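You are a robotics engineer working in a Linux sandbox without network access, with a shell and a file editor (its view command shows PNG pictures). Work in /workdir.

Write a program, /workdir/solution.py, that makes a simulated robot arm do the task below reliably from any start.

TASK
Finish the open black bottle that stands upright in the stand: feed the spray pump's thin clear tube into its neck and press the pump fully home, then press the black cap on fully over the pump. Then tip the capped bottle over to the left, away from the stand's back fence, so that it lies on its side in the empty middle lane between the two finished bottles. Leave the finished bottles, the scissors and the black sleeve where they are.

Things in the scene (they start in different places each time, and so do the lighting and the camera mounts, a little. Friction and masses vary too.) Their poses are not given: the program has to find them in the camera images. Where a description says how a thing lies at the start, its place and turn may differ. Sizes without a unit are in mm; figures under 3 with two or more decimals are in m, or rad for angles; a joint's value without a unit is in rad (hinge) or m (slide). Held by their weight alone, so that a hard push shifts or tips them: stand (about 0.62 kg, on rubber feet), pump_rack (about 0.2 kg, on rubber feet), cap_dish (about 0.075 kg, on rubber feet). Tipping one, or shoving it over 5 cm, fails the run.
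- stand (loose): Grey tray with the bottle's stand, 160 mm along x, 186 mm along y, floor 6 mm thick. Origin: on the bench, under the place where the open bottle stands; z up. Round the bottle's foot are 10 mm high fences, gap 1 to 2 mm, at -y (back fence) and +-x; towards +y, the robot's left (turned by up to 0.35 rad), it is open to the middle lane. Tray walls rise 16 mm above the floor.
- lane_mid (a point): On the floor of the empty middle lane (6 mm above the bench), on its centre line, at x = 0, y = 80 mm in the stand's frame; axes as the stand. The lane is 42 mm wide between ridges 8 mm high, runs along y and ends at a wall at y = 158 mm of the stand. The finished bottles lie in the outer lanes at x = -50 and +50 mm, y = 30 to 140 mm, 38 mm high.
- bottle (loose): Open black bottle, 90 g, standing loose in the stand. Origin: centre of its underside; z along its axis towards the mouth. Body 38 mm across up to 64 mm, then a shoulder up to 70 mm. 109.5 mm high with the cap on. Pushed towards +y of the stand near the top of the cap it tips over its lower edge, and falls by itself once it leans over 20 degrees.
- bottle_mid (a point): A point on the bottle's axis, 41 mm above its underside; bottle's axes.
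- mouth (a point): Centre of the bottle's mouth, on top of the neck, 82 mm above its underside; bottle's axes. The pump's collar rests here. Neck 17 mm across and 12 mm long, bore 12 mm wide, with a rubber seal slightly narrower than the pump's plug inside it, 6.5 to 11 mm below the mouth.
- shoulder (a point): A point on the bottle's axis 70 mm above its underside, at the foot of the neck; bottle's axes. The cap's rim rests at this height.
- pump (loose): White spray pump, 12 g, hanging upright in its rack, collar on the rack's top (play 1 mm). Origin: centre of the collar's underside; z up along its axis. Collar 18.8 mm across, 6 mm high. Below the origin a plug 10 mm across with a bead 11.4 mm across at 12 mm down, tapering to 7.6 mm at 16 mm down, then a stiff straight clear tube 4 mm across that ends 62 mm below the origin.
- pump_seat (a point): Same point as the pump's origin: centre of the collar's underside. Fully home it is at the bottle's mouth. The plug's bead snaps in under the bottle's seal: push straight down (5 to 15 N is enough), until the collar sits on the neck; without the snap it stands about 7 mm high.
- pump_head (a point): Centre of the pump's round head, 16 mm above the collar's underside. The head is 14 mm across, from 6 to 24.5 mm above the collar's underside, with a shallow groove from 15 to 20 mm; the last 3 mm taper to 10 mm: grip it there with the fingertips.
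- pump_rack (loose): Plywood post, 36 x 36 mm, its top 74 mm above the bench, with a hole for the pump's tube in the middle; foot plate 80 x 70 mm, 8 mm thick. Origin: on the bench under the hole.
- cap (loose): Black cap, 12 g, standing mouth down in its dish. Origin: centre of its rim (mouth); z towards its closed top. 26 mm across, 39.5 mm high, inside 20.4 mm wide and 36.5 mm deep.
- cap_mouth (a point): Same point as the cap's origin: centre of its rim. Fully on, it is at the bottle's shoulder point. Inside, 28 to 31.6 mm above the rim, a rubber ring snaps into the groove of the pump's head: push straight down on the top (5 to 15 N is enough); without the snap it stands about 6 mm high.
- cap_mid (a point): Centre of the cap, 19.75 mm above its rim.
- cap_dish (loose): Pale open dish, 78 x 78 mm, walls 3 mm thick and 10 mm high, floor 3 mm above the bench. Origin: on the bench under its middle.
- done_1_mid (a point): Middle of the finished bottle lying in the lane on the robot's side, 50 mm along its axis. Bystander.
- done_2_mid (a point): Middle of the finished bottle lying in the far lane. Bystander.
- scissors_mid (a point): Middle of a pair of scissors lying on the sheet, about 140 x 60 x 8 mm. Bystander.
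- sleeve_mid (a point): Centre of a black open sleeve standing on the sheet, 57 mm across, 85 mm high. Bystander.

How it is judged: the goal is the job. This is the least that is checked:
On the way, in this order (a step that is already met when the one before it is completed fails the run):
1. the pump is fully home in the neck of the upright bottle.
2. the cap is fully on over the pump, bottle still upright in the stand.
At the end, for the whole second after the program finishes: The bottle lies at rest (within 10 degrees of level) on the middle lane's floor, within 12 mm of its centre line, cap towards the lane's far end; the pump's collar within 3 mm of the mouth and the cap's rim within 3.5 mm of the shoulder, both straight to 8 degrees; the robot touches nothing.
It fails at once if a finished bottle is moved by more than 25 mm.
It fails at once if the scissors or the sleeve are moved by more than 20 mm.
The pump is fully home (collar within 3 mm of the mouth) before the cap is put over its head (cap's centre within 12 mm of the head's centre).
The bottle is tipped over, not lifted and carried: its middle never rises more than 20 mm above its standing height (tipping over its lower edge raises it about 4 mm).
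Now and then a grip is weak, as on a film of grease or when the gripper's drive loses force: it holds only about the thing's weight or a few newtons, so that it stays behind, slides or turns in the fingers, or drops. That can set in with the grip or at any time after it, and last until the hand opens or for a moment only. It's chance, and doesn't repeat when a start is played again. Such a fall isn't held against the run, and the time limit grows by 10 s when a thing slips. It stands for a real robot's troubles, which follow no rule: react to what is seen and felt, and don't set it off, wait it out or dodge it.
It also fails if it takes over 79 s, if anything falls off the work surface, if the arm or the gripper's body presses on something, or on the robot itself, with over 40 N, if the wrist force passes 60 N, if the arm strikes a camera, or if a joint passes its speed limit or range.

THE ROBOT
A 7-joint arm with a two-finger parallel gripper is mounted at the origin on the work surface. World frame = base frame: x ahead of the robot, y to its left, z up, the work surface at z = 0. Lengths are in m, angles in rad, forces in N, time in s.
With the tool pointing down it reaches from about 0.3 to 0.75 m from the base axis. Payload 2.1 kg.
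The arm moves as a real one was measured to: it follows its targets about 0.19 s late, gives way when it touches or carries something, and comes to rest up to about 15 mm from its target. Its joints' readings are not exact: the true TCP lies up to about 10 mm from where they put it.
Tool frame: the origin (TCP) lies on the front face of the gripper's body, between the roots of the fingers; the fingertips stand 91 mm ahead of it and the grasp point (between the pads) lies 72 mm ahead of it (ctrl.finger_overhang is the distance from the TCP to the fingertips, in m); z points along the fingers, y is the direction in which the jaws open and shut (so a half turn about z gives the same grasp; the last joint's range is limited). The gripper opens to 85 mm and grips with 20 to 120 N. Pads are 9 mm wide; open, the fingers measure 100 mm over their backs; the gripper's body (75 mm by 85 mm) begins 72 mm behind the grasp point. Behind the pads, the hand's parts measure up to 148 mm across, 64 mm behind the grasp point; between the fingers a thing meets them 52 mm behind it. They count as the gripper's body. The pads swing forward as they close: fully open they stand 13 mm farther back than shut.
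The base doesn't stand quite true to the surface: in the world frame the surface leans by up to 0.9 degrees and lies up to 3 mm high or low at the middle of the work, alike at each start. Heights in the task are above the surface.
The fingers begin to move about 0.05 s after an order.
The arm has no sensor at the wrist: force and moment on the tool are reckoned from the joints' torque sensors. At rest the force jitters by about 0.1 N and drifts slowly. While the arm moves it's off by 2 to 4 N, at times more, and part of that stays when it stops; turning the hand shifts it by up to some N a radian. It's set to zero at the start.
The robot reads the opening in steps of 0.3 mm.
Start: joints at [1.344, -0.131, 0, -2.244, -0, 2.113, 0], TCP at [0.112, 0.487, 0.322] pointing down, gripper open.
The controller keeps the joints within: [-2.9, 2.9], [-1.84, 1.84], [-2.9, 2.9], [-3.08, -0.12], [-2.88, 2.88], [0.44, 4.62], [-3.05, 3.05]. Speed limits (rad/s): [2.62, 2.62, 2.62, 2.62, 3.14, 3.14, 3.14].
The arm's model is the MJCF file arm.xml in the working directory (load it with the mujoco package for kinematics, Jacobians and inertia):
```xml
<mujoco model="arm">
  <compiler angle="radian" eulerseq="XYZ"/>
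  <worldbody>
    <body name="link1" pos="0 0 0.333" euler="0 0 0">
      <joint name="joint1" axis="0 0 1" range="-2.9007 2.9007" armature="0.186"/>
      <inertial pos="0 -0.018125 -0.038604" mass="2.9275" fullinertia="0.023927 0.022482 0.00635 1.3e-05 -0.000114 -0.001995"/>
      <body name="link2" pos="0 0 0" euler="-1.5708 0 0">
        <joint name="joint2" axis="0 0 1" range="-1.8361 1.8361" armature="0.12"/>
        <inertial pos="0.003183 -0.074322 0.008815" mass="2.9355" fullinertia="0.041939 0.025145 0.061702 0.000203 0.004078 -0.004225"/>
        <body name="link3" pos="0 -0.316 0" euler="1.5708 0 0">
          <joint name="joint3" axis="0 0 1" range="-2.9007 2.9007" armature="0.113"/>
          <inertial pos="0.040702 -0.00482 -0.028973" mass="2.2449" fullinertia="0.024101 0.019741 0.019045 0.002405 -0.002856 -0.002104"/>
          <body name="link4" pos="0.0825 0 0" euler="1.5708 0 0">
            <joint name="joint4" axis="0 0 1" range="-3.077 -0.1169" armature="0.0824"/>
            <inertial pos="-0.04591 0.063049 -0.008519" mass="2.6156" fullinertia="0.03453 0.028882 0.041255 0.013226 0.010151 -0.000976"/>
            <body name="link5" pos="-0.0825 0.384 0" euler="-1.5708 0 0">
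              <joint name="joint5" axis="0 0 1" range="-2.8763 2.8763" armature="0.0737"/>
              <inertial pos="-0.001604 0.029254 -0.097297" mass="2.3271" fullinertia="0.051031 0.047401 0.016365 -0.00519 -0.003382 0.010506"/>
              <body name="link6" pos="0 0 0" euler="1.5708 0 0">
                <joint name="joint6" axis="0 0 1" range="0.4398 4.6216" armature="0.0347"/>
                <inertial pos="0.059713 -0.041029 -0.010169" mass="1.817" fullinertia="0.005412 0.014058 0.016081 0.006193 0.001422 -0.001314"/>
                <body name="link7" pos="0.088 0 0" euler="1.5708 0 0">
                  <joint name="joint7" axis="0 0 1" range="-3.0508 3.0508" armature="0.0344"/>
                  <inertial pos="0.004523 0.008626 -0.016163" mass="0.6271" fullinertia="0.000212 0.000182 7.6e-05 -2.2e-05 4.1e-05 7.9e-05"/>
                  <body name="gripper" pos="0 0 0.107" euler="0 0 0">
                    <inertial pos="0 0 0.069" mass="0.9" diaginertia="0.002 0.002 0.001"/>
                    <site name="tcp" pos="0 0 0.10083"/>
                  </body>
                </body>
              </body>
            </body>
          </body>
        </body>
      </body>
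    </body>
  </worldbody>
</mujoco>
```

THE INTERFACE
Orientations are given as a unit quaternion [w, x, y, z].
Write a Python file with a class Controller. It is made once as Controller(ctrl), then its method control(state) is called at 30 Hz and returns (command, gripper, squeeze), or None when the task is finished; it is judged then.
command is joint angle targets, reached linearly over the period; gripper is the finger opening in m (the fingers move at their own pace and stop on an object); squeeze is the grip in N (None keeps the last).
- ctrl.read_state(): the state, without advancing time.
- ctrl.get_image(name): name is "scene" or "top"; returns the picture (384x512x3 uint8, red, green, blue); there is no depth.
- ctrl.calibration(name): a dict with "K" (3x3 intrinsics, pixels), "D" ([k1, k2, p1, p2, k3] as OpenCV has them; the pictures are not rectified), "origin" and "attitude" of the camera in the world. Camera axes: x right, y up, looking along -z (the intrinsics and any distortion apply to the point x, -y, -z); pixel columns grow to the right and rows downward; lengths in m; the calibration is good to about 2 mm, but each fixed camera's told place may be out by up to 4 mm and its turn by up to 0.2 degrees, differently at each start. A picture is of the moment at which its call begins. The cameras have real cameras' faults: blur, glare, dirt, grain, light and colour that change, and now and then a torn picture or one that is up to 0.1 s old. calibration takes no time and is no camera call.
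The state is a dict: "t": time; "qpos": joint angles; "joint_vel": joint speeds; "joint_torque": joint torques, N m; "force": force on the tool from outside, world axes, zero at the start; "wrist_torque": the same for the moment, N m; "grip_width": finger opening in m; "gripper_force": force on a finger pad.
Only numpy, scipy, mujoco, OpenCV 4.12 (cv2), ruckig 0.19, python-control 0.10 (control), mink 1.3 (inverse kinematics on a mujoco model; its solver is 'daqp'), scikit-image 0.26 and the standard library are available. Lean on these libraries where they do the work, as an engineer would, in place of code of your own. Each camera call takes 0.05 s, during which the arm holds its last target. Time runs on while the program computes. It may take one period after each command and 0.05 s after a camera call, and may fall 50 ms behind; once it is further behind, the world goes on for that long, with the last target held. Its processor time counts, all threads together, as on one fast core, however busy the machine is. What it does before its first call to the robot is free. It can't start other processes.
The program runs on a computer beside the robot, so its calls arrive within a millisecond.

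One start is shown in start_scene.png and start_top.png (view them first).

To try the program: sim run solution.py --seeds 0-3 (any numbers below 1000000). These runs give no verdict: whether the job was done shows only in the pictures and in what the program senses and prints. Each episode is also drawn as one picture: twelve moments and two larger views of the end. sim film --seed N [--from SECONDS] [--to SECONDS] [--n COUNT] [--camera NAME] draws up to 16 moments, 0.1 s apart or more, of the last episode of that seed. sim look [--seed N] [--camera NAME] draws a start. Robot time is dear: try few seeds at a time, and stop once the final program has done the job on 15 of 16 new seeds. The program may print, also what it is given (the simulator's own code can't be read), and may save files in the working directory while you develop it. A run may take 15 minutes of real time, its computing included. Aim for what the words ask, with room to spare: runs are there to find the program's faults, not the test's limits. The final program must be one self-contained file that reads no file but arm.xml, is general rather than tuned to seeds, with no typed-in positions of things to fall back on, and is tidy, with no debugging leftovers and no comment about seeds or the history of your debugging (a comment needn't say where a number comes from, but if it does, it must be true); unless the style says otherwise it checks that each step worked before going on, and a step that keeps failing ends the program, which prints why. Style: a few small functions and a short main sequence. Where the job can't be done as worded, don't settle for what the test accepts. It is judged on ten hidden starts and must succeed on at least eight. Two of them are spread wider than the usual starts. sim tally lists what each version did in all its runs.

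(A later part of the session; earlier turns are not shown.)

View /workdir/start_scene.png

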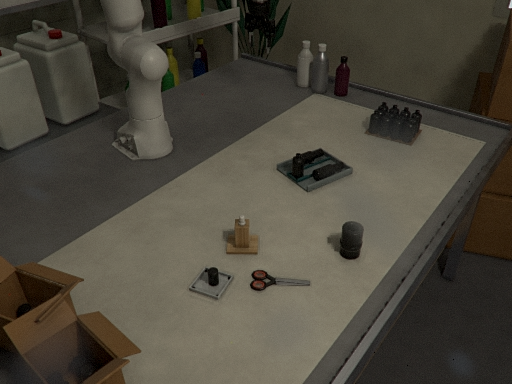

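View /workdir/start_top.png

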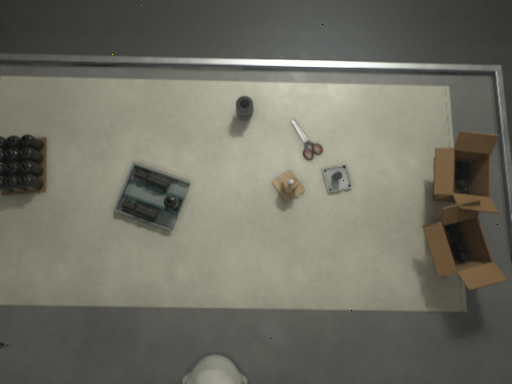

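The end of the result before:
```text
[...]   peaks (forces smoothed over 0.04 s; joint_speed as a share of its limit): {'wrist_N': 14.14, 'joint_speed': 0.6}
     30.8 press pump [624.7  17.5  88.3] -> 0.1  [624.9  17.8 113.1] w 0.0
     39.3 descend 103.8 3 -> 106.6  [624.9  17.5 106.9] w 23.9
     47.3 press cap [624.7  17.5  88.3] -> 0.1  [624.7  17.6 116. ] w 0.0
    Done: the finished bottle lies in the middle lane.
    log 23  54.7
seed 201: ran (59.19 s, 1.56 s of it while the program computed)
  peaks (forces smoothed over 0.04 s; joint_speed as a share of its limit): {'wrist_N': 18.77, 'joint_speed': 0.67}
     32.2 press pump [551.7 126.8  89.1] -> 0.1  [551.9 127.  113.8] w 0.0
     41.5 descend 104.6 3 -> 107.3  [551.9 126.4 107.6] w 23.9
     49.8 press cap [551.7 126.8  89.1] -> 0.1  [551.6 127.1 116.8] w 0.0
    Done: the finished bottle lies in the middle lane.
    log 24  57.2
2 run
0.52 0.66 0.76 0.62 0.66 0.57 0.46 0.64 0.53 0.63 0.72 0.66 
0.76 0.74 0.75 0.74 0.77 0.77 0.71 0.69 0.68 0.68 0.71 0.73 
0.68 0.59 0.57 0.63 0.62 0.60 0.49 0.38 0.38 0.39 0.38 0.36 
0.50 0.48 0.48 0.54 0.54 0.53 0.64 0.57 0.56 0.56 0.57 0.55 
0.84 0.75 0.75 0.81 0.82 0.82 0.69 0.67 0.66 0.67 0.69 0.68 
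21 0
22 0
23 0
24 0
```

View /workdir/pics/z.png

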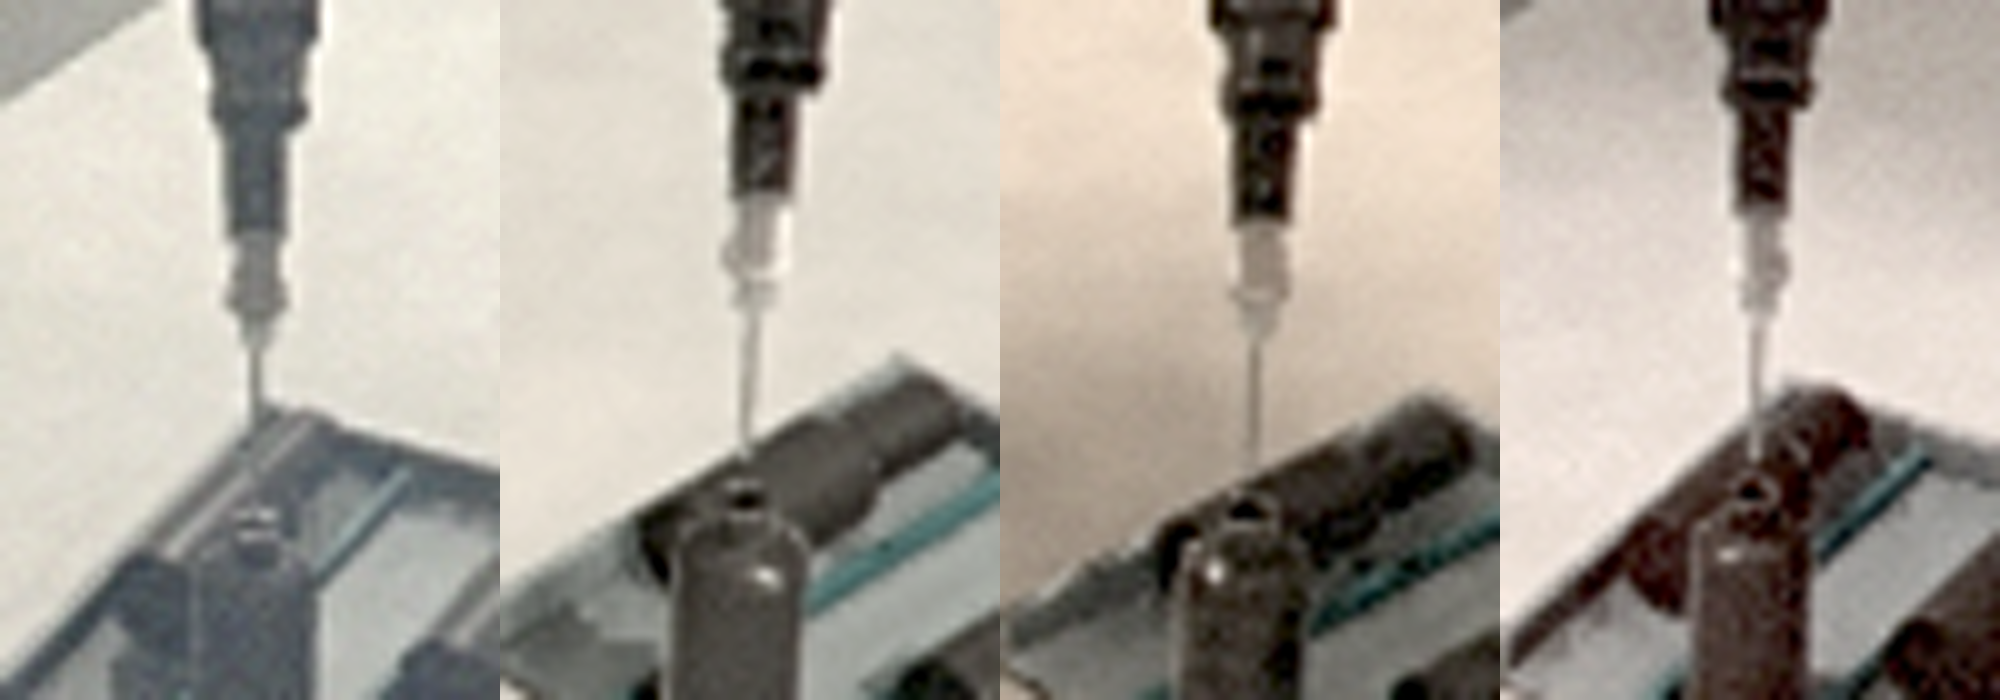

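```bash
cd /workdir; python - <<'E'
import pickle,cv2,numpy as np
o=[]
for k in range(21,25):
    d=pickle.load(open('data/r%03d.pkl'%k,'rb')); a,b=[d[n]['top'][80:270,110:400].astype(np.float32) for n in('first','last')]
    g=lambda x:x.mean(2)/cv2.GaussianBlur(x.mean(2),(0,0),25)
    o.append(cv2.resize(np.vstack([(b/b.max()*255),np.dstack([g(a),g(b),g(b)])*190]).clip(0,255).astype(np.uint8),None,fx=1.8,fy=1.8,interpolation=cv2.INTER_CUBIC))
cv2.imwrite('pics/z.png',np.hstack(o)[...,::-1])
E
cat solution.py; awk 'length>125' solution.py | wc -l
```

View /workdir/pics/z.png

```text
"""Fits the pump and the cap to the open bottle, then tips the bottle into the middle lane.

Things are found by fitting their shapes to the camera pictures. Neither the cameras nor the joint readings are
exact enough for the bottle's neck, so each thing is then located in the arm's own coordinates: the scene camera
sees the hand just above it (two directions) and the fingertips touch its top (the third).
"""
from collections import namedtuple

import cv2
import mink
import mujoco
import numpy as np
import ruckig
from scipy.spatial.transform import Rotation

cv2.setNumThreads(1)

MM = 1e-3
DT = 1 / 30
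UP = np.array([0, 0, 1.0])

MOUTH_Z, PUMP_TOP_Z, CAP_TOP_Z = 88 * MM, 98.5 * MM, 42.5 * MM  # above the bench at the start
COLLAR, HEAD = 6 * MM, 24.5 * MM                                 # tops of the fitted pump's parts, above the mouth
PLUG, NECK = 16 * MM, 12 * MM                                    # lengths below the mouth
TRIES = 4
SEARCH = (0, 1), (0, -1), (1, 0), (-1, 0), (1, 1), (-1, -1), (-1, 1), (1, -1), (0, 2), (0, -2)  # in the hand's x, y

# width: at the grip; length: overall; depth: of the fingertips below its top; home: its top above the mouth when
# fully on; entry: the level above the mouth at which its lower end meets the opening.
Part = namedtuple("Part", "name width length depth home entry")
PUMP = Part("pump", 14 * MM, 86.5 * MM, 16.5 * MM, HEAD, 0)
CAP = Part("cap", 26 * MM, 39.5 * MM, 26 * MM, 27.5 * MM, HEAD)


class Failed(Exception):
    """A step that keeps failing."""


class Lost(Exception):
    """The part has left the fingers."""


def rot_z(angle):
    return Rotation.from_euler("z", angle).as_matrix()


def leaning(lean):
    """The rotation that tips the z axis towards the x, y vector `lean`, by its length in rad."""
    return Rotation.from_rotvec([-lean[1], lean[0], 0]).as_matrix()


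# ---- Shapes: lists of convex patches (material, shade, corners, outward normal or None), far ones first; mm in.

def box(material, x, y, z):
    corners = np.stack(np.meshgrid(x, y, z, indexing="ij"), -1) * MM
    return [(material, (axis, side), corners.take(side, axis).reshape(4, 3), np.eye(3)[axis] * (2 * side - 1))
            for axis in range(3) for side in range(2)]


def ring(radius, z, x=0, y=0):
    a = np.linspace(0, 2 * np.pi, 20, endpoint=False)
    return np.c_[x + radius * np.cos(a), y + radius * np.sin(a), np.full(20, z)] * MM


def post(material, radius, z0, z1, top_radius=None):
    top = ring(top_radius or radius, z1)
    return [(material, "side", np.r_[ring(radius, z0), top], None), (material, "top", top, None)]


def lying_bottle(x, y=30):
    return [("finished", "side", np.r_[ring(r, y + y0, x, 25), ring(r, y + y1, x, 25)][:, [0, 2, 1]], None)
            for r, y0, y1 in ((13, 70, 109.5), (19, 0, 66))]


def links(material, a, b, thick, wide):
    """A bar from a to b (y, z) in each of the two fingers."""
    a, b = np.array(a), np.array(b)
    side = np.array([a[1] - b[1], b[0] - a[0]]) / np.linalg.norm(b - a) * thick / 2
    corners = np.array([[x, *p] for x in (-wide / 2, wide / 2) for p in (a + side, a - side, b + side, b - side)]) * MM
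    return [(material, "side", corners * [1, sign, 1], None) for sign in (1, -1)]


def stand_with(bottle):
    return (box("tray", (-80, 80), (-24, 162), (0, 6)) + box("tray", (-80, -76), (-24, 162), (0, 22))
            + box("tray", (-80, 80), (158, 162), (0, 22)) + lying_bottle(-50)
            + box("fence", (-25, -21), (20, 158), (6, 14)) + box("fence", (-25, -20.5), (-24, 20), (6, 16))
            + box("fence", (21, 25), (20, 158), (6, 14)) + bottle + lying_bottle(50)
            + box("fence", (20.5, 25), (-24, 20), (6, 16)) + box("fence", (-25, 25), (-24, -20.5), (6, 16))
            + box("tray", (76, 80), (-24, 162), (0, 22)))


BOTTLE_SHAPE = post("bottle", 19, 6, 70) + post("bottle", 18, 70, 76, 13)[1:] + post("bottle", 8.5, 76, 88)
STAND_SHAPE = stand_with(BOTTLE_SHAPE)
PUMP_SHAPE = post("pump", 9.4, 74, 80) + post("pump", 7, 80, 95.5)[:1] + post("pump", 7, 95.5, 98.5, 5)
RACK_SHAPE = box("wood", (-40, 40), (-35, 35), (0, 8)) + box("wood", (-18, 18), (-18, 18), (8, 74)) + PUMP_SHAPE
CAP_SHAPE = post("cap", 13, 3, 42.5)
# The shut hand as it looks in the pictures: origin at the fingertips, z towards the wrist, y across the jaws.
HAND_SHAPE = (links("hand", (56.9, 106.4), (23.2, 64.4), 10.7, 24) + links("hand", (30, 131.4), (51.4, 102.9), 16, 7)
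              + links("hand", (13.8, 122.4), (7.3, 57.4), 10.7, 23) + links("hand", (24.4, 67), (9.5, 61.9), 10.3, 14)
              + links("hand", (7.8, 25.8), (7.8, 57.4), 9.3, 12.7) + links("hand", (9, 94.4), (27, 124.4), 18, 14)
              + links("pad", (3.45, 2.4), (3.45, 42.1), 6.9, 9))


# ---- Vision

class Camera:
    FINE = 4  # drawn samples per pixel, each way

    def __init__(self, ctrl, name):
        self.ctrl, self.name = ctrl, name
        cal = ctrl.calibration(name)
        self.K, self.D, self.origin = cal["K"], cal["D"], cal["origin"]
        self.axes = Rotation.from_quat(cal["attitude"], scalar_first=True).as_matrix() * [1, -1, -1]
        self.first = self.picture(5)

    def picture(self, count=3):
        """The median of several frames, against grain and torn frames."""
        return np.median([self.ctrl.get_image(self.name) for _ in range(count)], 0).astype(np.float32)

    def project(self, points):
        p = (points - self.origin) @ self.axes
        p = p[..., :2] / p[..., 2:]
        return p * (1 + self.D[0] * (p * p).sum(-1, keepdims=True)) * self.K.diagonal()[:2] + self.K[:2, 2]

    def draw(self, shape, pos, rot, corner, size):
        """The share of each pixel of a window that each material covers, and that each of its shades covers."""
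        shades = list(dict.fromkeys(patch[:2] for patch in shape))
        labels = np.zeros(size[::-1] * self.FINE, np.uint8)
        eye = (self.origin - pos) @ rot
        for material, shade, corners, normal in shape:
            if normal is None or normal @ (eye - corners[0]) > 0:
                px = (self.project(corners @ rot.T + pos) - corner + 0.5) * self.FINE - 0.5
                cv2.fillConvexPoly(labels, cv2.convexHull(np.int32(px * 16)), shades.index((material, shade)) + 1, shift=4)
        rows, cols = np.ogrid[:len(labels), :len(labels[0])]
        bins = (rows // self.FINE * size[0] + cols // self.FINE) * (len(shades) + 1) + labels
        cover = np.bincount(bins.ravel(), minlength=size.prod() * (len(shades) + 1)).reshape(*size[::-1], -1)[..., 1:]
        groups = np.array([[m == material for material in dict(shades)] for m, _ in shades])
        return (cover @ groups / self.FINE ** 2).astype(np.float32), (cover / self.FINE ** 2).astype(np.float32)

    def fit(self, image, shape, pose, guess, steps, blurs=(2, 1, 0.6), backdrop=None):
        """Fits the parameters of pose(parameters) -> (position, rotation) so that the shape's edges match the picture.

        Colours are solved for on the way. Returns the parameters and the share of the edges that they explain.
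        """
        params = np.array(guess, float)

        def layers(values):
            materials, shades = self.draw(shape, *pose(values), corner, size)
            behind = [] if backdrop is None else [backdrop[window] / 100 * (1 - materials.sum(2, keepdims=True))]
            return np.dstack([materials, 0.15 * shades, *behind])

        for blur in blurs:
            pos, rot = pose(params)
            px = self.project(np.vstack([patch[2] for patch in shape]) @ rot.T + pos)
            corner = np.clip(px.min(0) - 4 - 3 * blur, 0, [500, 372]).astype(int)
            size = np.clip(px.max(0) + 5 + 3 * blur, corner + 8, [512, 384]).astype(int) - corner
            window = np.s_[corner[1]:corner[1] + size[1], corner[0]:corner[0] + size[0]]
            seen = edges(image[window], blur)
            weight = np.ones((len(seen), 1))
            for _ in range(5):
                drawn = layers(params)
                basis = edges(drawn, blur)
                solve = np.linalg.solve(basis.T @ (basis * weight) + 0.03 * np.eye(basis.shape[1]), (basis * weight).T)
                colours = solve @ seen
                rest = seen - basis @ colours
                slopes = [edges((layers(params + d) - layers(params - d)) @ colours / 2, blur) for d in np.diag(steps)]
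                jac = np.stack([(s - basis @ (solve @ s)).ravel() for s in slopes], 1)
                misfit = np.linalg.norm(rest, axis=1, keepdims=True)
                weight = 1 / (1 + (misfit / (3 * misfit.mean() + 1e-6)) ** 2)
                root = np.sqrt(weight).repeat(3)
                change = np.linalg.lstsq(jac * root[:, None], rest.ravel() * root, rcond=0.01)[0]
                params += np.clip(1.3 * change, -4, 4) * steps
                if abs(change).max() < 0.15 * blur:
                    break
        return params, 1 - (rest ** 2).sum() / ((seen ** 2).sum() + 1e-6)

    def fit_on_bench(self, image, shape, guess, **options):
        """Fits x, y and, if the guess has one, the yaw of a thing that stands on the bench."""
        steps = np.array([1.5 * MM, 1.5 * MM, 0.03])[:len(guess)]
        return self.fit(image, shape, lambda p: (np.r_[p[:2], 0], rot_z(p[2:].sum())), guess, steps, **options)


def edges(image, blur):
    """Band-passes a picture, which drops grain and uneven light; one row per pixel."""
    image = image.astype(np.float32)
    band = cv2.GaussianBlur(image, (0, 0), blur) - cv2.GaussianBlur(image, (0, 0), 2 + 1.5 * blur)
    return band.reshape(image.shape[0] * image.shape[1], -1)


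CELL = 4 * MM
GRID = np.stack(np.meshgrid(np.arange(0.15, 0.9, CELL), np.arange(-0.8, 0.8, CELL), indexing="ij"), -1)
IN_REACH = (np.linalg.norm(GRID, axis=2) < 0.8) & (GRID[..., 0] > 0.25)


def bench_maps(camera, image, z):
    """How dark and how yellow the picture is over GRID at height z, against the bench around."""
    px = camera.project(np.dstack([GRID, np.full(GRID.shape[:2], z)])).astype(np.float32)
    flat = cv2.remap(image, px, None, cv2.INTER_LINEAR, borderMode=cv2.BORDER_REPLICATE)
    flat /= cv2.medianBlur(flat.astype(np.uint8), 91) + np.float32(1)
    return 1 - flat.mean(2), flat[..., 0] - flat[..., 2]


def peaks(score, count, allowed=True):
    """The cells of the highest peaks within reach, leaving out those far below the best."""
    cells = np.argwhere((score == cv2.dilate(score, np.ones((15, 15)))) & IN_REACH & allowed)
    heights = score[tuple(cells.T)]
    return [tuple(cells[i]) for i in np.argsort(-heights)[:count] if heights[i] >= heights.max() - 0.45 * abs(heights.max())]


def best(fits):
    return max(fits, key=lambda fit: fit[1])


def outside_stand(points, stand, margin):
    local = (points - stand[:2]) @ rot_z(stand[2])[:2, :2] / MM
    return (abs(local - [0, 69]) > np.array([80, 93]) + margin).any(-1)


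def find_stand(scene, top):
    """The stand's x, y and yaw: a dark rectangle with a light rim."""
    dark = sum(np.minimum(bench_maps(cam, cam.first, 12 * MM)[0], 0.4) for cam in (scene, top))
    cells, yaws, scores = np.stack(np.mgrid[-50:51, -50:51], -1) * CELL, np.arange(-0.6, 0.61, 0.05), []
    for yaw in yaws:
        inside, near = (~outside_stand(cells, np.array([0, 0, yaw]), margin) for margin in (0, 20))
        scores.append(cv2.filter2D(dark, -1, inside / inside.sum() - (near & ~inside) / (near & ~inside).sum()))
    score, turn = np.max(scores, 0), yaws[np.argmax(scores, 0)]
    rough = best(scene.fit_on_bench(scene.first, STAND_SHAPE, [*GRID[cell], turn[cell]], blurs=[4, 2]) for cell in peaks(score, 3))[0]
    stand, quality = scene.fit_on_bench(scene.first, STAND_SHAPE, rough, blurs=[1.2, 0.6])
    if quality < 0.25:
        raise Failed("the stand is not in sight")
    return stand


def find_rack(scene, top, stand):
    """The rack's x, y and yaw: the yellow patch that its shape fits best."""
    yellow = sum(bench_maps(cam, cam.first, 25 * MM)[1] for cam in (scene, top))
    score = cv2.GaussianBlur(yellow, (0, 0), 6) - cv2.GaussianBlur(yellow, (0, 0), 12)
    rough = best(scene.fit_on_bench(scene.first, RACK_SHAPE, [*GRID[cell], yaw], blurs=[2, 1])
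                 for cell in peaks(score, 3, outside_stand(GRID, stand, 20)) for yaw in np.arange(4) * np.pi / 4)[0]
    rack, quality = best(scene.fit_on_bench(scene.first, RACK_SHAPE, rough + [0, 0, turn], blurs=[1, 0.6]) for turn in (0, np.pi / 2))
    if quality < 0.2:
        raise Failed("the pump's rack is not in sight")
    return rack


def find_cap(scene, top, pictures, stand, rack):
    """The cap's x and y: the dark spot, light all round, that its shape fits best in both cameras."""
    dark = [cv2.GaussianBlur(bench_maps(cam, image, 23 * MM)[0], (0, 0), 1.3) for cam, image in zip((scene, top), pictures)]
    circle = cv2.circle(np.zeros((15, 15), np.uint8), (7, 7), 7, 1)
    score = dark[1] - cv2.dilate(dark[1], circle) + 0.5 * (dark[0] - cv2.GaussianBlur(dark[0], (0, 0), 8))
    fits = []
    for cell in peaks(score, 6, outside_stand(GRID, stand, 10) & (np.linalg.norm(GRID - rack[:2], axis=2) > 50 * MM)):
        above, top_quality = top.fit_on_bench(pictures[1], CAP_SHAPE, GRID[cell], blurs=[1])
        cap, quality = scene.fit_on_bench(pictures[0], CAP_SHAPE, above, blurs=[1.5, 1, 0.6])
        fits.append((cap, (quality + top_quality) / 2 if np.linalg.norm(cap - above) < 25 * MM else 0))
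    cap, quality = best(fits)
    if quality < 0.27:
        raise Failed("no standing cap is in sight")
    return cap


def lies_in_lane(cameras, stand):
    """Whether a bottle lying in the middle lane explains new pictures better than a standing one, or none."""
    choices, scores = [BOTTLE_SHAPE, []] + [lying_bottle(x, 23) for x in (-4, 0, 4)], []
    for cam in cameras:
        image, pose = cam.picture(), cam.fit_on_bench(cam.first, STAND_SHAPE, stand, blurs=[3, 1.5])[0]
        scores.append([cam.fit_on_bench(image, stand_with(bottle), pose, blurs=[1.5])[1] for bottle in choices])
    return np.argmax(np.sum(scores, 0)) >= 2


# ---- Arm

class Arm:
    """Steers the shut fingertips' point, tool pointing down. Motions are generators of commands."""

    # The arm's servo as identified from test moves: (per joint, per tool axis).
    STIFFNESS = np.array([41, 52, 52, 12.5, 26, 26, 4.2]), np.repeat([300, 4.1], 3)
    DAMPING = np.array([6.6, 12.2, 10.9, 4.2, 3.1, 3.3, 0.63]), np.repeat([31, 0.66], 3)
    FRICTION = np.array([0.8, 0.85, 0.65, 0.6, 0.42, 0.45, 0.14])
    # True joint angles less their readings, as calibrated from camera sightings of the hand and from touches.
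    OFFSETS = np.array([0, 1.5, 2, -7.6, 20, -6, 0]) * 1e-3
    SQUEEZE = 40

    def __init__(self, ctrl):
        model = mujoco.MjModel.from_xml_path("arm.xml")
        self.plan, self.real = mink.Configuration(model), mink.Configuration(model)
        self.reach = mink.FrameTask("tcp", "site", 1, 1)
        self.posture = mink.PostureTask(model, [1e-3, 1e-3, 0.03, 1e-3, 1e-3, 1e-3, 1e-3])
        self.overhang = ctrl.finger_overhang
        self.sense(ctrl.read_state())
< truncated lines 291-295 >
...aw, self.lean = self.tip, np.arctan2(self.rot[1, 0], self.rot[0, 0]), np.zeros(2)
        self.opening, self.holding = 0.0, False

    def sense(self, state):
        self.state = state
        self.real.update(state["qpos"] + self.OFFSETS)
        tcp = self.real.get_transform_frame_to_world("tcp", "site")
        self.rot, self.tip = tcp.rotation().as_matrix() * [1, -1, -1], tcp.apply(self.overhang * UP)

    def lost(self):
        return self.holding and self.state["grip_width"] < 3 * MM

    def command(self):
        """Joint targets for the present goal, offset to cancel the servo's lag and friction."""
        rot = leaning(self.lean) @ rot_z(self.yaw)
        self.reach.set_target(mink.SE3.from_rotation_and_translation(
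            mink.SO3.from_matrix(rot * [1, -1, -1]), self.goal + self.overhang * rot[:, 2]))
        for _ in range(2):
            self.plan.integrate_inplace(mink.solve_ik(self.plan, [self.reach, self.posture], 1, "daqp", 1e-6), 1)
        q, (q2, q1) = self.plan.q, self.past
        self.past = [q1, q]
        vel, acc, error = (q - q1) / DT, (q - 2 * q1 + q2) / DT ** 2, q2 - self.real.q
        jac = self.plan.get_frame_jacobian("tcp", "site")
        stiffness, damping = (np.diag(joint) + jac.T * tool @ jac for joint, tool in (self.STIFFNESS, self.DAMPING))
        torque = self.plan.get_inertia_matrix() @ acc + damping @ vel + self.FRICTION * np.tanh((vel + 2 * error) / 0.006)
        at_tip = rot * [1, -1, -1] @ (jac[:3] + np.cross(jac[3:].T, self.overhang * UP).T)
        self.give = at_tip @ np.linalg.solve(stiffness, at_tip[2])  # how the fingertips yield to an upward force
        self.trim = np.clip(self.trim + 1.5 * DT * np.clip(error, -0.004, 0.004), -0.01, 0.01)
        feedback = error + self.trim + 0.08 * (vel - self.state["joint_vel"])
        return q - self.OFFSETS + 0.02 * vel + np.linalg.solve(stiffness, torque) + feedback, self.opening, self.SQUEEZE

    def wait(self, seconds):
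        for _ in range(round(seconds / DT)):
            yield self.command()

    def follow(self, poses, speed=0.45):
        """Straight, jerk-limited legs through poses (x, y, z, yaw, lean x, lean y), with the corners rounded."""
        order, legs, start = ruckig.InputParameter(6), [], 0
        order.max_velocity = [speed] * 3 + [1.7, 0.6, 0.6]
        order.max_acceleration = [0.8] * 3 + [4, 1.5, 1.5]
        order.max_jerk = [2] * 3 + [16, 5, 5]
        order.synchronization = ruckig.Synchronization.Phase
        origin = np.r_[self.goal, self.yaw, self.lean]
        for step in np.diff([origin, *poses], axis=0):
            order.target_position, leg = step, ruckig.Trajectory(6)
            ruckig.Ruckig(6).calculate(order, leg)
            start -= min(0.3, 0.35 * leg.duration, 0.35 * legs[-1][1].duration) if legs else 0
            legs.append((start, leg))
            start += leg.duration
        t, rate = 0, 1
        while t < start and rate > 0:
            rate -= 2 * DT if self.lost() else 0  # brakes along the path if the part is gone
            t += rate * DT
            now = origin + np.sum([leg.at_time(np.clip(t - t0, 0, leg.duration))[0] for t0, leg in legs], 0)
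            self.goal, self.yaw, self.lean = now[:3], now[3], now[4:]
            yield self.command()
        if self.lost():
            raise Lost

    def move(self, *points, yaw=None, speed=0.45):
        yield from self.follow([[*point, self.yaw if yaw is None else yaw, *self.lean] for point in points], speed)

    def travel(self, point, yaw, clear=135 * MM):
        """Up to a clear height, across, and down to the point; ends settled."""
        clear = max(clear, point[2])
        up = [[*self.goal[:2], clear, self.yaw, *self.lean]] if self.goal[2] < clear else []
        yield from self.follow(up + [[*point[:2], clear, yaw, 0, 0], [*point, yaw, 0, 0]])
        yield from self.settle()

    def settle(self):
        yield from self.wait(0.1)
        for _ in range(10):
            if np.linalg.norm(self.tip - self.goal) < 1.3 * MM and abs(self.state["joint_vel"]).max() < 0.015:
                break
            yield self.command()

    def descend(self, lowest, force=4, speed=0.025):
        """Goes straight down until it meets the force (returns the height there) or reaches `lowest` (returns None)."""
        start, unloaded, trim = self.goal, self.state["force"][2], self.trim
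        level, pace, height = start[2], 0, None
        while self.tip[2] > lowest and height is None:
            if self.lost():
                raise Lost
            lag = self.tip[2] - level - 2 * DT * pace
            if (lag > 2 * MM and self.state["force"][2] - unloaded > force) or lag > (5 + 1.3 * force) * MM:
                height = self.tip[2]
            pace = min(pace + 0.15 * DT, speed, 0.012 + 4 * (self.tip[2] - lowest))
            level -= pace * DT
            drift = max(lag - 2 * MM, 0) * self.give[:2] / self.give[2]  # else a push would also go sideways
            self.goal = np.r_[start[:2] - drift, level]
            yield self.command()
        if self.tip[2] - level > 3 * MM:
            self.trim = trim
            yield from self.move([*start[:2], self.tip[2]])
        return height

    def grip(self, opening):
        """Sets the fingers and waits until they stand still."""
        self.opening, self.holding = opening, False
        yield from self.wait(0.1)
        for _ in range(15):
            width = self.state["grip_width"]
            yield from self.wait(0.07)
            if abs(self.state["grip_width"] - width) < 0.4 * MM:
                break


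# ---- The job

class Controller:
    def __init__(self, ctrl):
        self.scene, self.top = Camera(ctrl, "scene"), Camera(ctrl, "top")
        self.arm = Arm(ctrl)
        self.rest = self.arm.goal, self.arm.yaw  # out of both cameras' way
        self.bench_z, self.doubt = 0, 11 * MM    # the bench's height in the arm's coordinates, and how unsure it is
        self.stand = self.rack = None
        self.job = self.run()

    def control(self, state):
        self.arm.sense(state)
        try:
            return next(self.job, None)
        except Failed as reason:
            print("Stopped:", reason)
            return None

    def run(self):
        self.stand = find_stand(self.scene, self.top)
        self.rack = find_rack(self.scene, self.top, self.stand)
        cap = yield from self.locate_cap(self.scene.first, self.top.first)  # first, as its wide top is the easiest to hit
        mouth = yield from self.locate(np.r_[self.stand[:2], MOUTH_Z], "bottle's mouth")
        pump = yield from self.locate_pump()
        mouth = yield from self.install(PUMP, pump, mouth, self.push_pump, self.locate_pump)
        mouth = yield from self.install(CAP, cap, mouth, self.push_cap, self.locate_cap)
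        yield from self.tip_over(mouth)
        print("Done: the finished bottle lies in the middle lane.")

    def facing(self, point):
        """The hand's yaw that shows the scene camera both fingers side by side."""
        return np.arctan2(*(self.scene.origin - point)[1::-1])

    def see_hand(self):
        """How far from the arm's reading the scene camera sees the fingertips, across its line of sight."""
        arm, across = self.arm, self.scene.axes[:, :2]
        for _ in range(TRIES):
            shift, quality = self.scene.fit(self.scene.picture(), HAND_SHAPE, lambda p: (arm.tip + across @ p, arm.rot),
                                            [0, 0], np.full(2, 1.5 * MM), backdrop=self.scene.first)
            if quality > 0.3 and np.linalg.norm(shift) < 25 * MM:
                return across @ shift
        raise Failed("the hand is not in sight")

    def locate(self, seen, name):
        """The arm's coordinates of a thing's top, which the scene camera puts at `seen`. Ends touching it."""
        arm, facing, doubt = self.arm, self.facing(seen), self.doubt
        sight = (seen - self.scene.origin) / (seen - self.scene.origin)[2]
        arm.opening = 0
        yield from arm.travel(seen + (self.bench_z + doubt + 15 * MM) * UP, facing)
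        top = seen - self.see_hand()
        top += (seen[2] + self.bench_z - top[2]) * sight
        for guess in (top, top + 8 * MM * sight, top - 8 * MM * sight):
            yield from arm.move([*guess[:2], top[2] + doubt], yaw=facing + np.pi / 2)
            height = yield from arm.descend(top[2] - doubt)
            if height is not None:
                self.bench_z, self.doubt = height - seen[2], 7 * MM
                return top + (height - top[2]) * sight
            yield from arm.move([*guess[:2], top[2] + doubt])
        raise Failed(f"the {name} does not stand where it should")

    def locate_pump(self):
        return (yield from self.locate(np.r_[self.rack[:2], PUMP_TOP_Z], "pump"))

    def locate_cap(self, *pictures):
        if not pictures:
            yield from self.arm.travel(*self.rest)
            pictures = self.scene.picture(), self.top.picture()
        cap = find_cap(self.scene, self.top, pictures, self.stand, self.rack)
        return (yield from self.locate(np.r_[cap, CAP_TOP_Z], "cap"))

    def install(self, part, top, mouth, push, locate_again):
        """Takes a part from `top` and presses it home on the bottle. Returns the mouth's place as the part found it."""
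        arm, gap = self.arm, None  # how far above home the part stands, once it is on the bottle
        for _ in range(TRIES):
            try:
                yield from self.grasp(part, top)
                meet = mouth + (part.entry + part.length - part.depth) * UP
                if gap is None:
                    yield from arm.travel(meet + 13 * MM * UP, self.facing(mouth) + np.pi / 2, meet[2] + 26 * MM)
                yield from push(meet[2], mouth[2] + part.home - part.depth)
                mouth = np.r_[arm.goal[:2], mouth[2]]
            except Lost:
                print(f"The {part.name} slipped out of the fingers.")
                arm.holding = False
            over_bottle = np.linalg.norm(arm.goal[:2] - mouth[:2]) < 15 * MM
            gap = (yield from self.press(part, mouth)) if over_bottle else None
            if gap is None:
                top = yield from locate_again()
            elif gap > 1.5 * MM:
                top = mouth + (part.home + gap) * UP
            else:
                return mouth
        raise Failed(f"the {part.name} does not go home")

    def grasp(self, part, top):
        """Grips an upright part. The jaws shut along the camera's line of sight, where its place is least sure."""
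        arm, yaw = self.arm, self.facing(top) + np.pi / 2
        if np.linalg.norm(top[:2] - arm.goal[:2]) > 20 * MM:
            arm.opening = part.width + 20 * MM
            yield from arm.travel(top + 5 * MM * UP, yaw)
        else:
            yield from arm.move(top + 5 * MM * UP, yaw=yaw)
            yield from arm.grip(part.width + 20 * MM)
        yield from arm.move(top - part.depth * UP, speed=0.08)
        yield from arm.settle()
        yield from arm.grip(0)
        arm.holding = True

    def feed(self, edge, beyond, step, search=SEARCH):
        """Lowers what is held `beyond` the level `edge`, trying round about while it catches. Returns whether it went."""
        arm, start = self.arm, self.arm.goal
        height = yield from arm.descend(edge - beyond, 3, 0.03)
        for offset in search:
            if height is None:
                break
            aside, free = start + rot_z(arm.yaw)[:, :2] @ offset * step, max(height, edge) + 4 * MM
            yield from arm.move([*arm.goal[:2], free], [*aside[:2], free])
            yield from arm.settle()
            height = yield from arm.descend(edge - beyond, 3, 0.03)
        return height is None

    def push_pump(self, meet, home):
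        """Feeds the held pump in. The fingertips are at `meet` as the tube reaches the mouth, at `home` in the end."""
        if not (yield from self.feed(meet, NECK + 10 * MM, 4 * MM)):  # deeper than the bottle's shoulder
            raise Failed("the tube does not find the neck")
        yield from self.arm.descend(home + PLUG + 5 * MM, speed=0.05)
        if (yield from self.feed(home + PLUG, 4 * MM, 3 * MM, SEARCH[:8])):
            yield from self.arm.descend(home - 2 * MM, 17)

    def push_cap(self, meet, home):
        """Pushes the held cap over the pump's head and past its collar, which the rim clears by under 1 mm.

        If the rim lands on the collar, the cap is tilted so that one side hooks down past it, then swept across,
        which draws the loose bottle into line, and straightened on the way down.
        """
        arm, rim, on_collar = self.arm, CAP.length - CAP.depth, home + NECK + COLLAR
        yield from self.feed(meet, 5 * MM, 4 * MM, SEARCH[:4])  # if it always catches, it has slid and is on the collar
        on_collar = (yield from arm.descend(on_collar - 4 * MM, 3)) or on_collar
        collar, turns = np.r_[arm.goal[:2], on_collar - rim], [np.pi, np.pi / 2, 0]
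        while arm.tip[2] > on_collar - 3.5 * MM:
            if not turns:
                return
            way = rot_z(arm.yaw + turns.pop())[:2, 0]
            for along, height, tilt in ((0, 3, 0), (-8, 4, 0.19), (-8, -2, 0.19), (7, -3.5, 0.19), (0, -7, 0)):
                tip = collar + np.r_[along * way, height] * MM + rim * leaning(-tilt * way)[:, 2]
                yield from arm.follow([[*tip, arm.yaw, *(-tilt * way)]], 0.04)
            yield from arm.wait(0.1)
        yield from arm.descend(home - 2 * MM, 17)

    def press(self, part, mouth):
        """Lets go, feels for the part's top and presses on it if only the snap is missing.

        Returns how far above home it then stands, or None if it is not on the bottle.
        """
        arm, home = self.arm, mouth + part.home * UP
        yield from arm.grip(part.width + 10 * MM)
        yield from arm.follow([[*(home + 22 * MM * UP), arm.yaw, 0, 0]])
        yield from arm.grip(0)
        for force in (5, 20):
            height = yield from arm.descend(home[2] - 5 * MM, force)
            if height is None or height < home[2] - 1.8 * MM:
                return None
            if not 1.5 * MM < height - home[2] < 11 * MM:
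                break
        return height - home[2]

    def tip_over(self, mouth):
        """Pushes the top of the cap along the lane with the flat of the shut fingertips until the bottle is seen lying."""
        arm, lane, cap_top = self.arm, rot_z(self.stand[2])[:, 1], mouth + CAP.home * UP
        behind = cap_top - 28 * MM * lane
        yaw = self.stand[2] + np.pi / 2
        for reach in (35 * MM, 50 * MM):
            yield from arm.travel(behind - 10 * MM * UP, yaw, cap_top[2] + 15 * MM)
            yield from arm.move(cap_top + reach * lane - 10 * MM * UP, speed=0.045)
            yield from arm.travel(*self.rest)
            if lies_in_lane((self.scene, self.top), self.stand):
                return
        raise Failed("the bottle does not lie in the middle lane")
2
```

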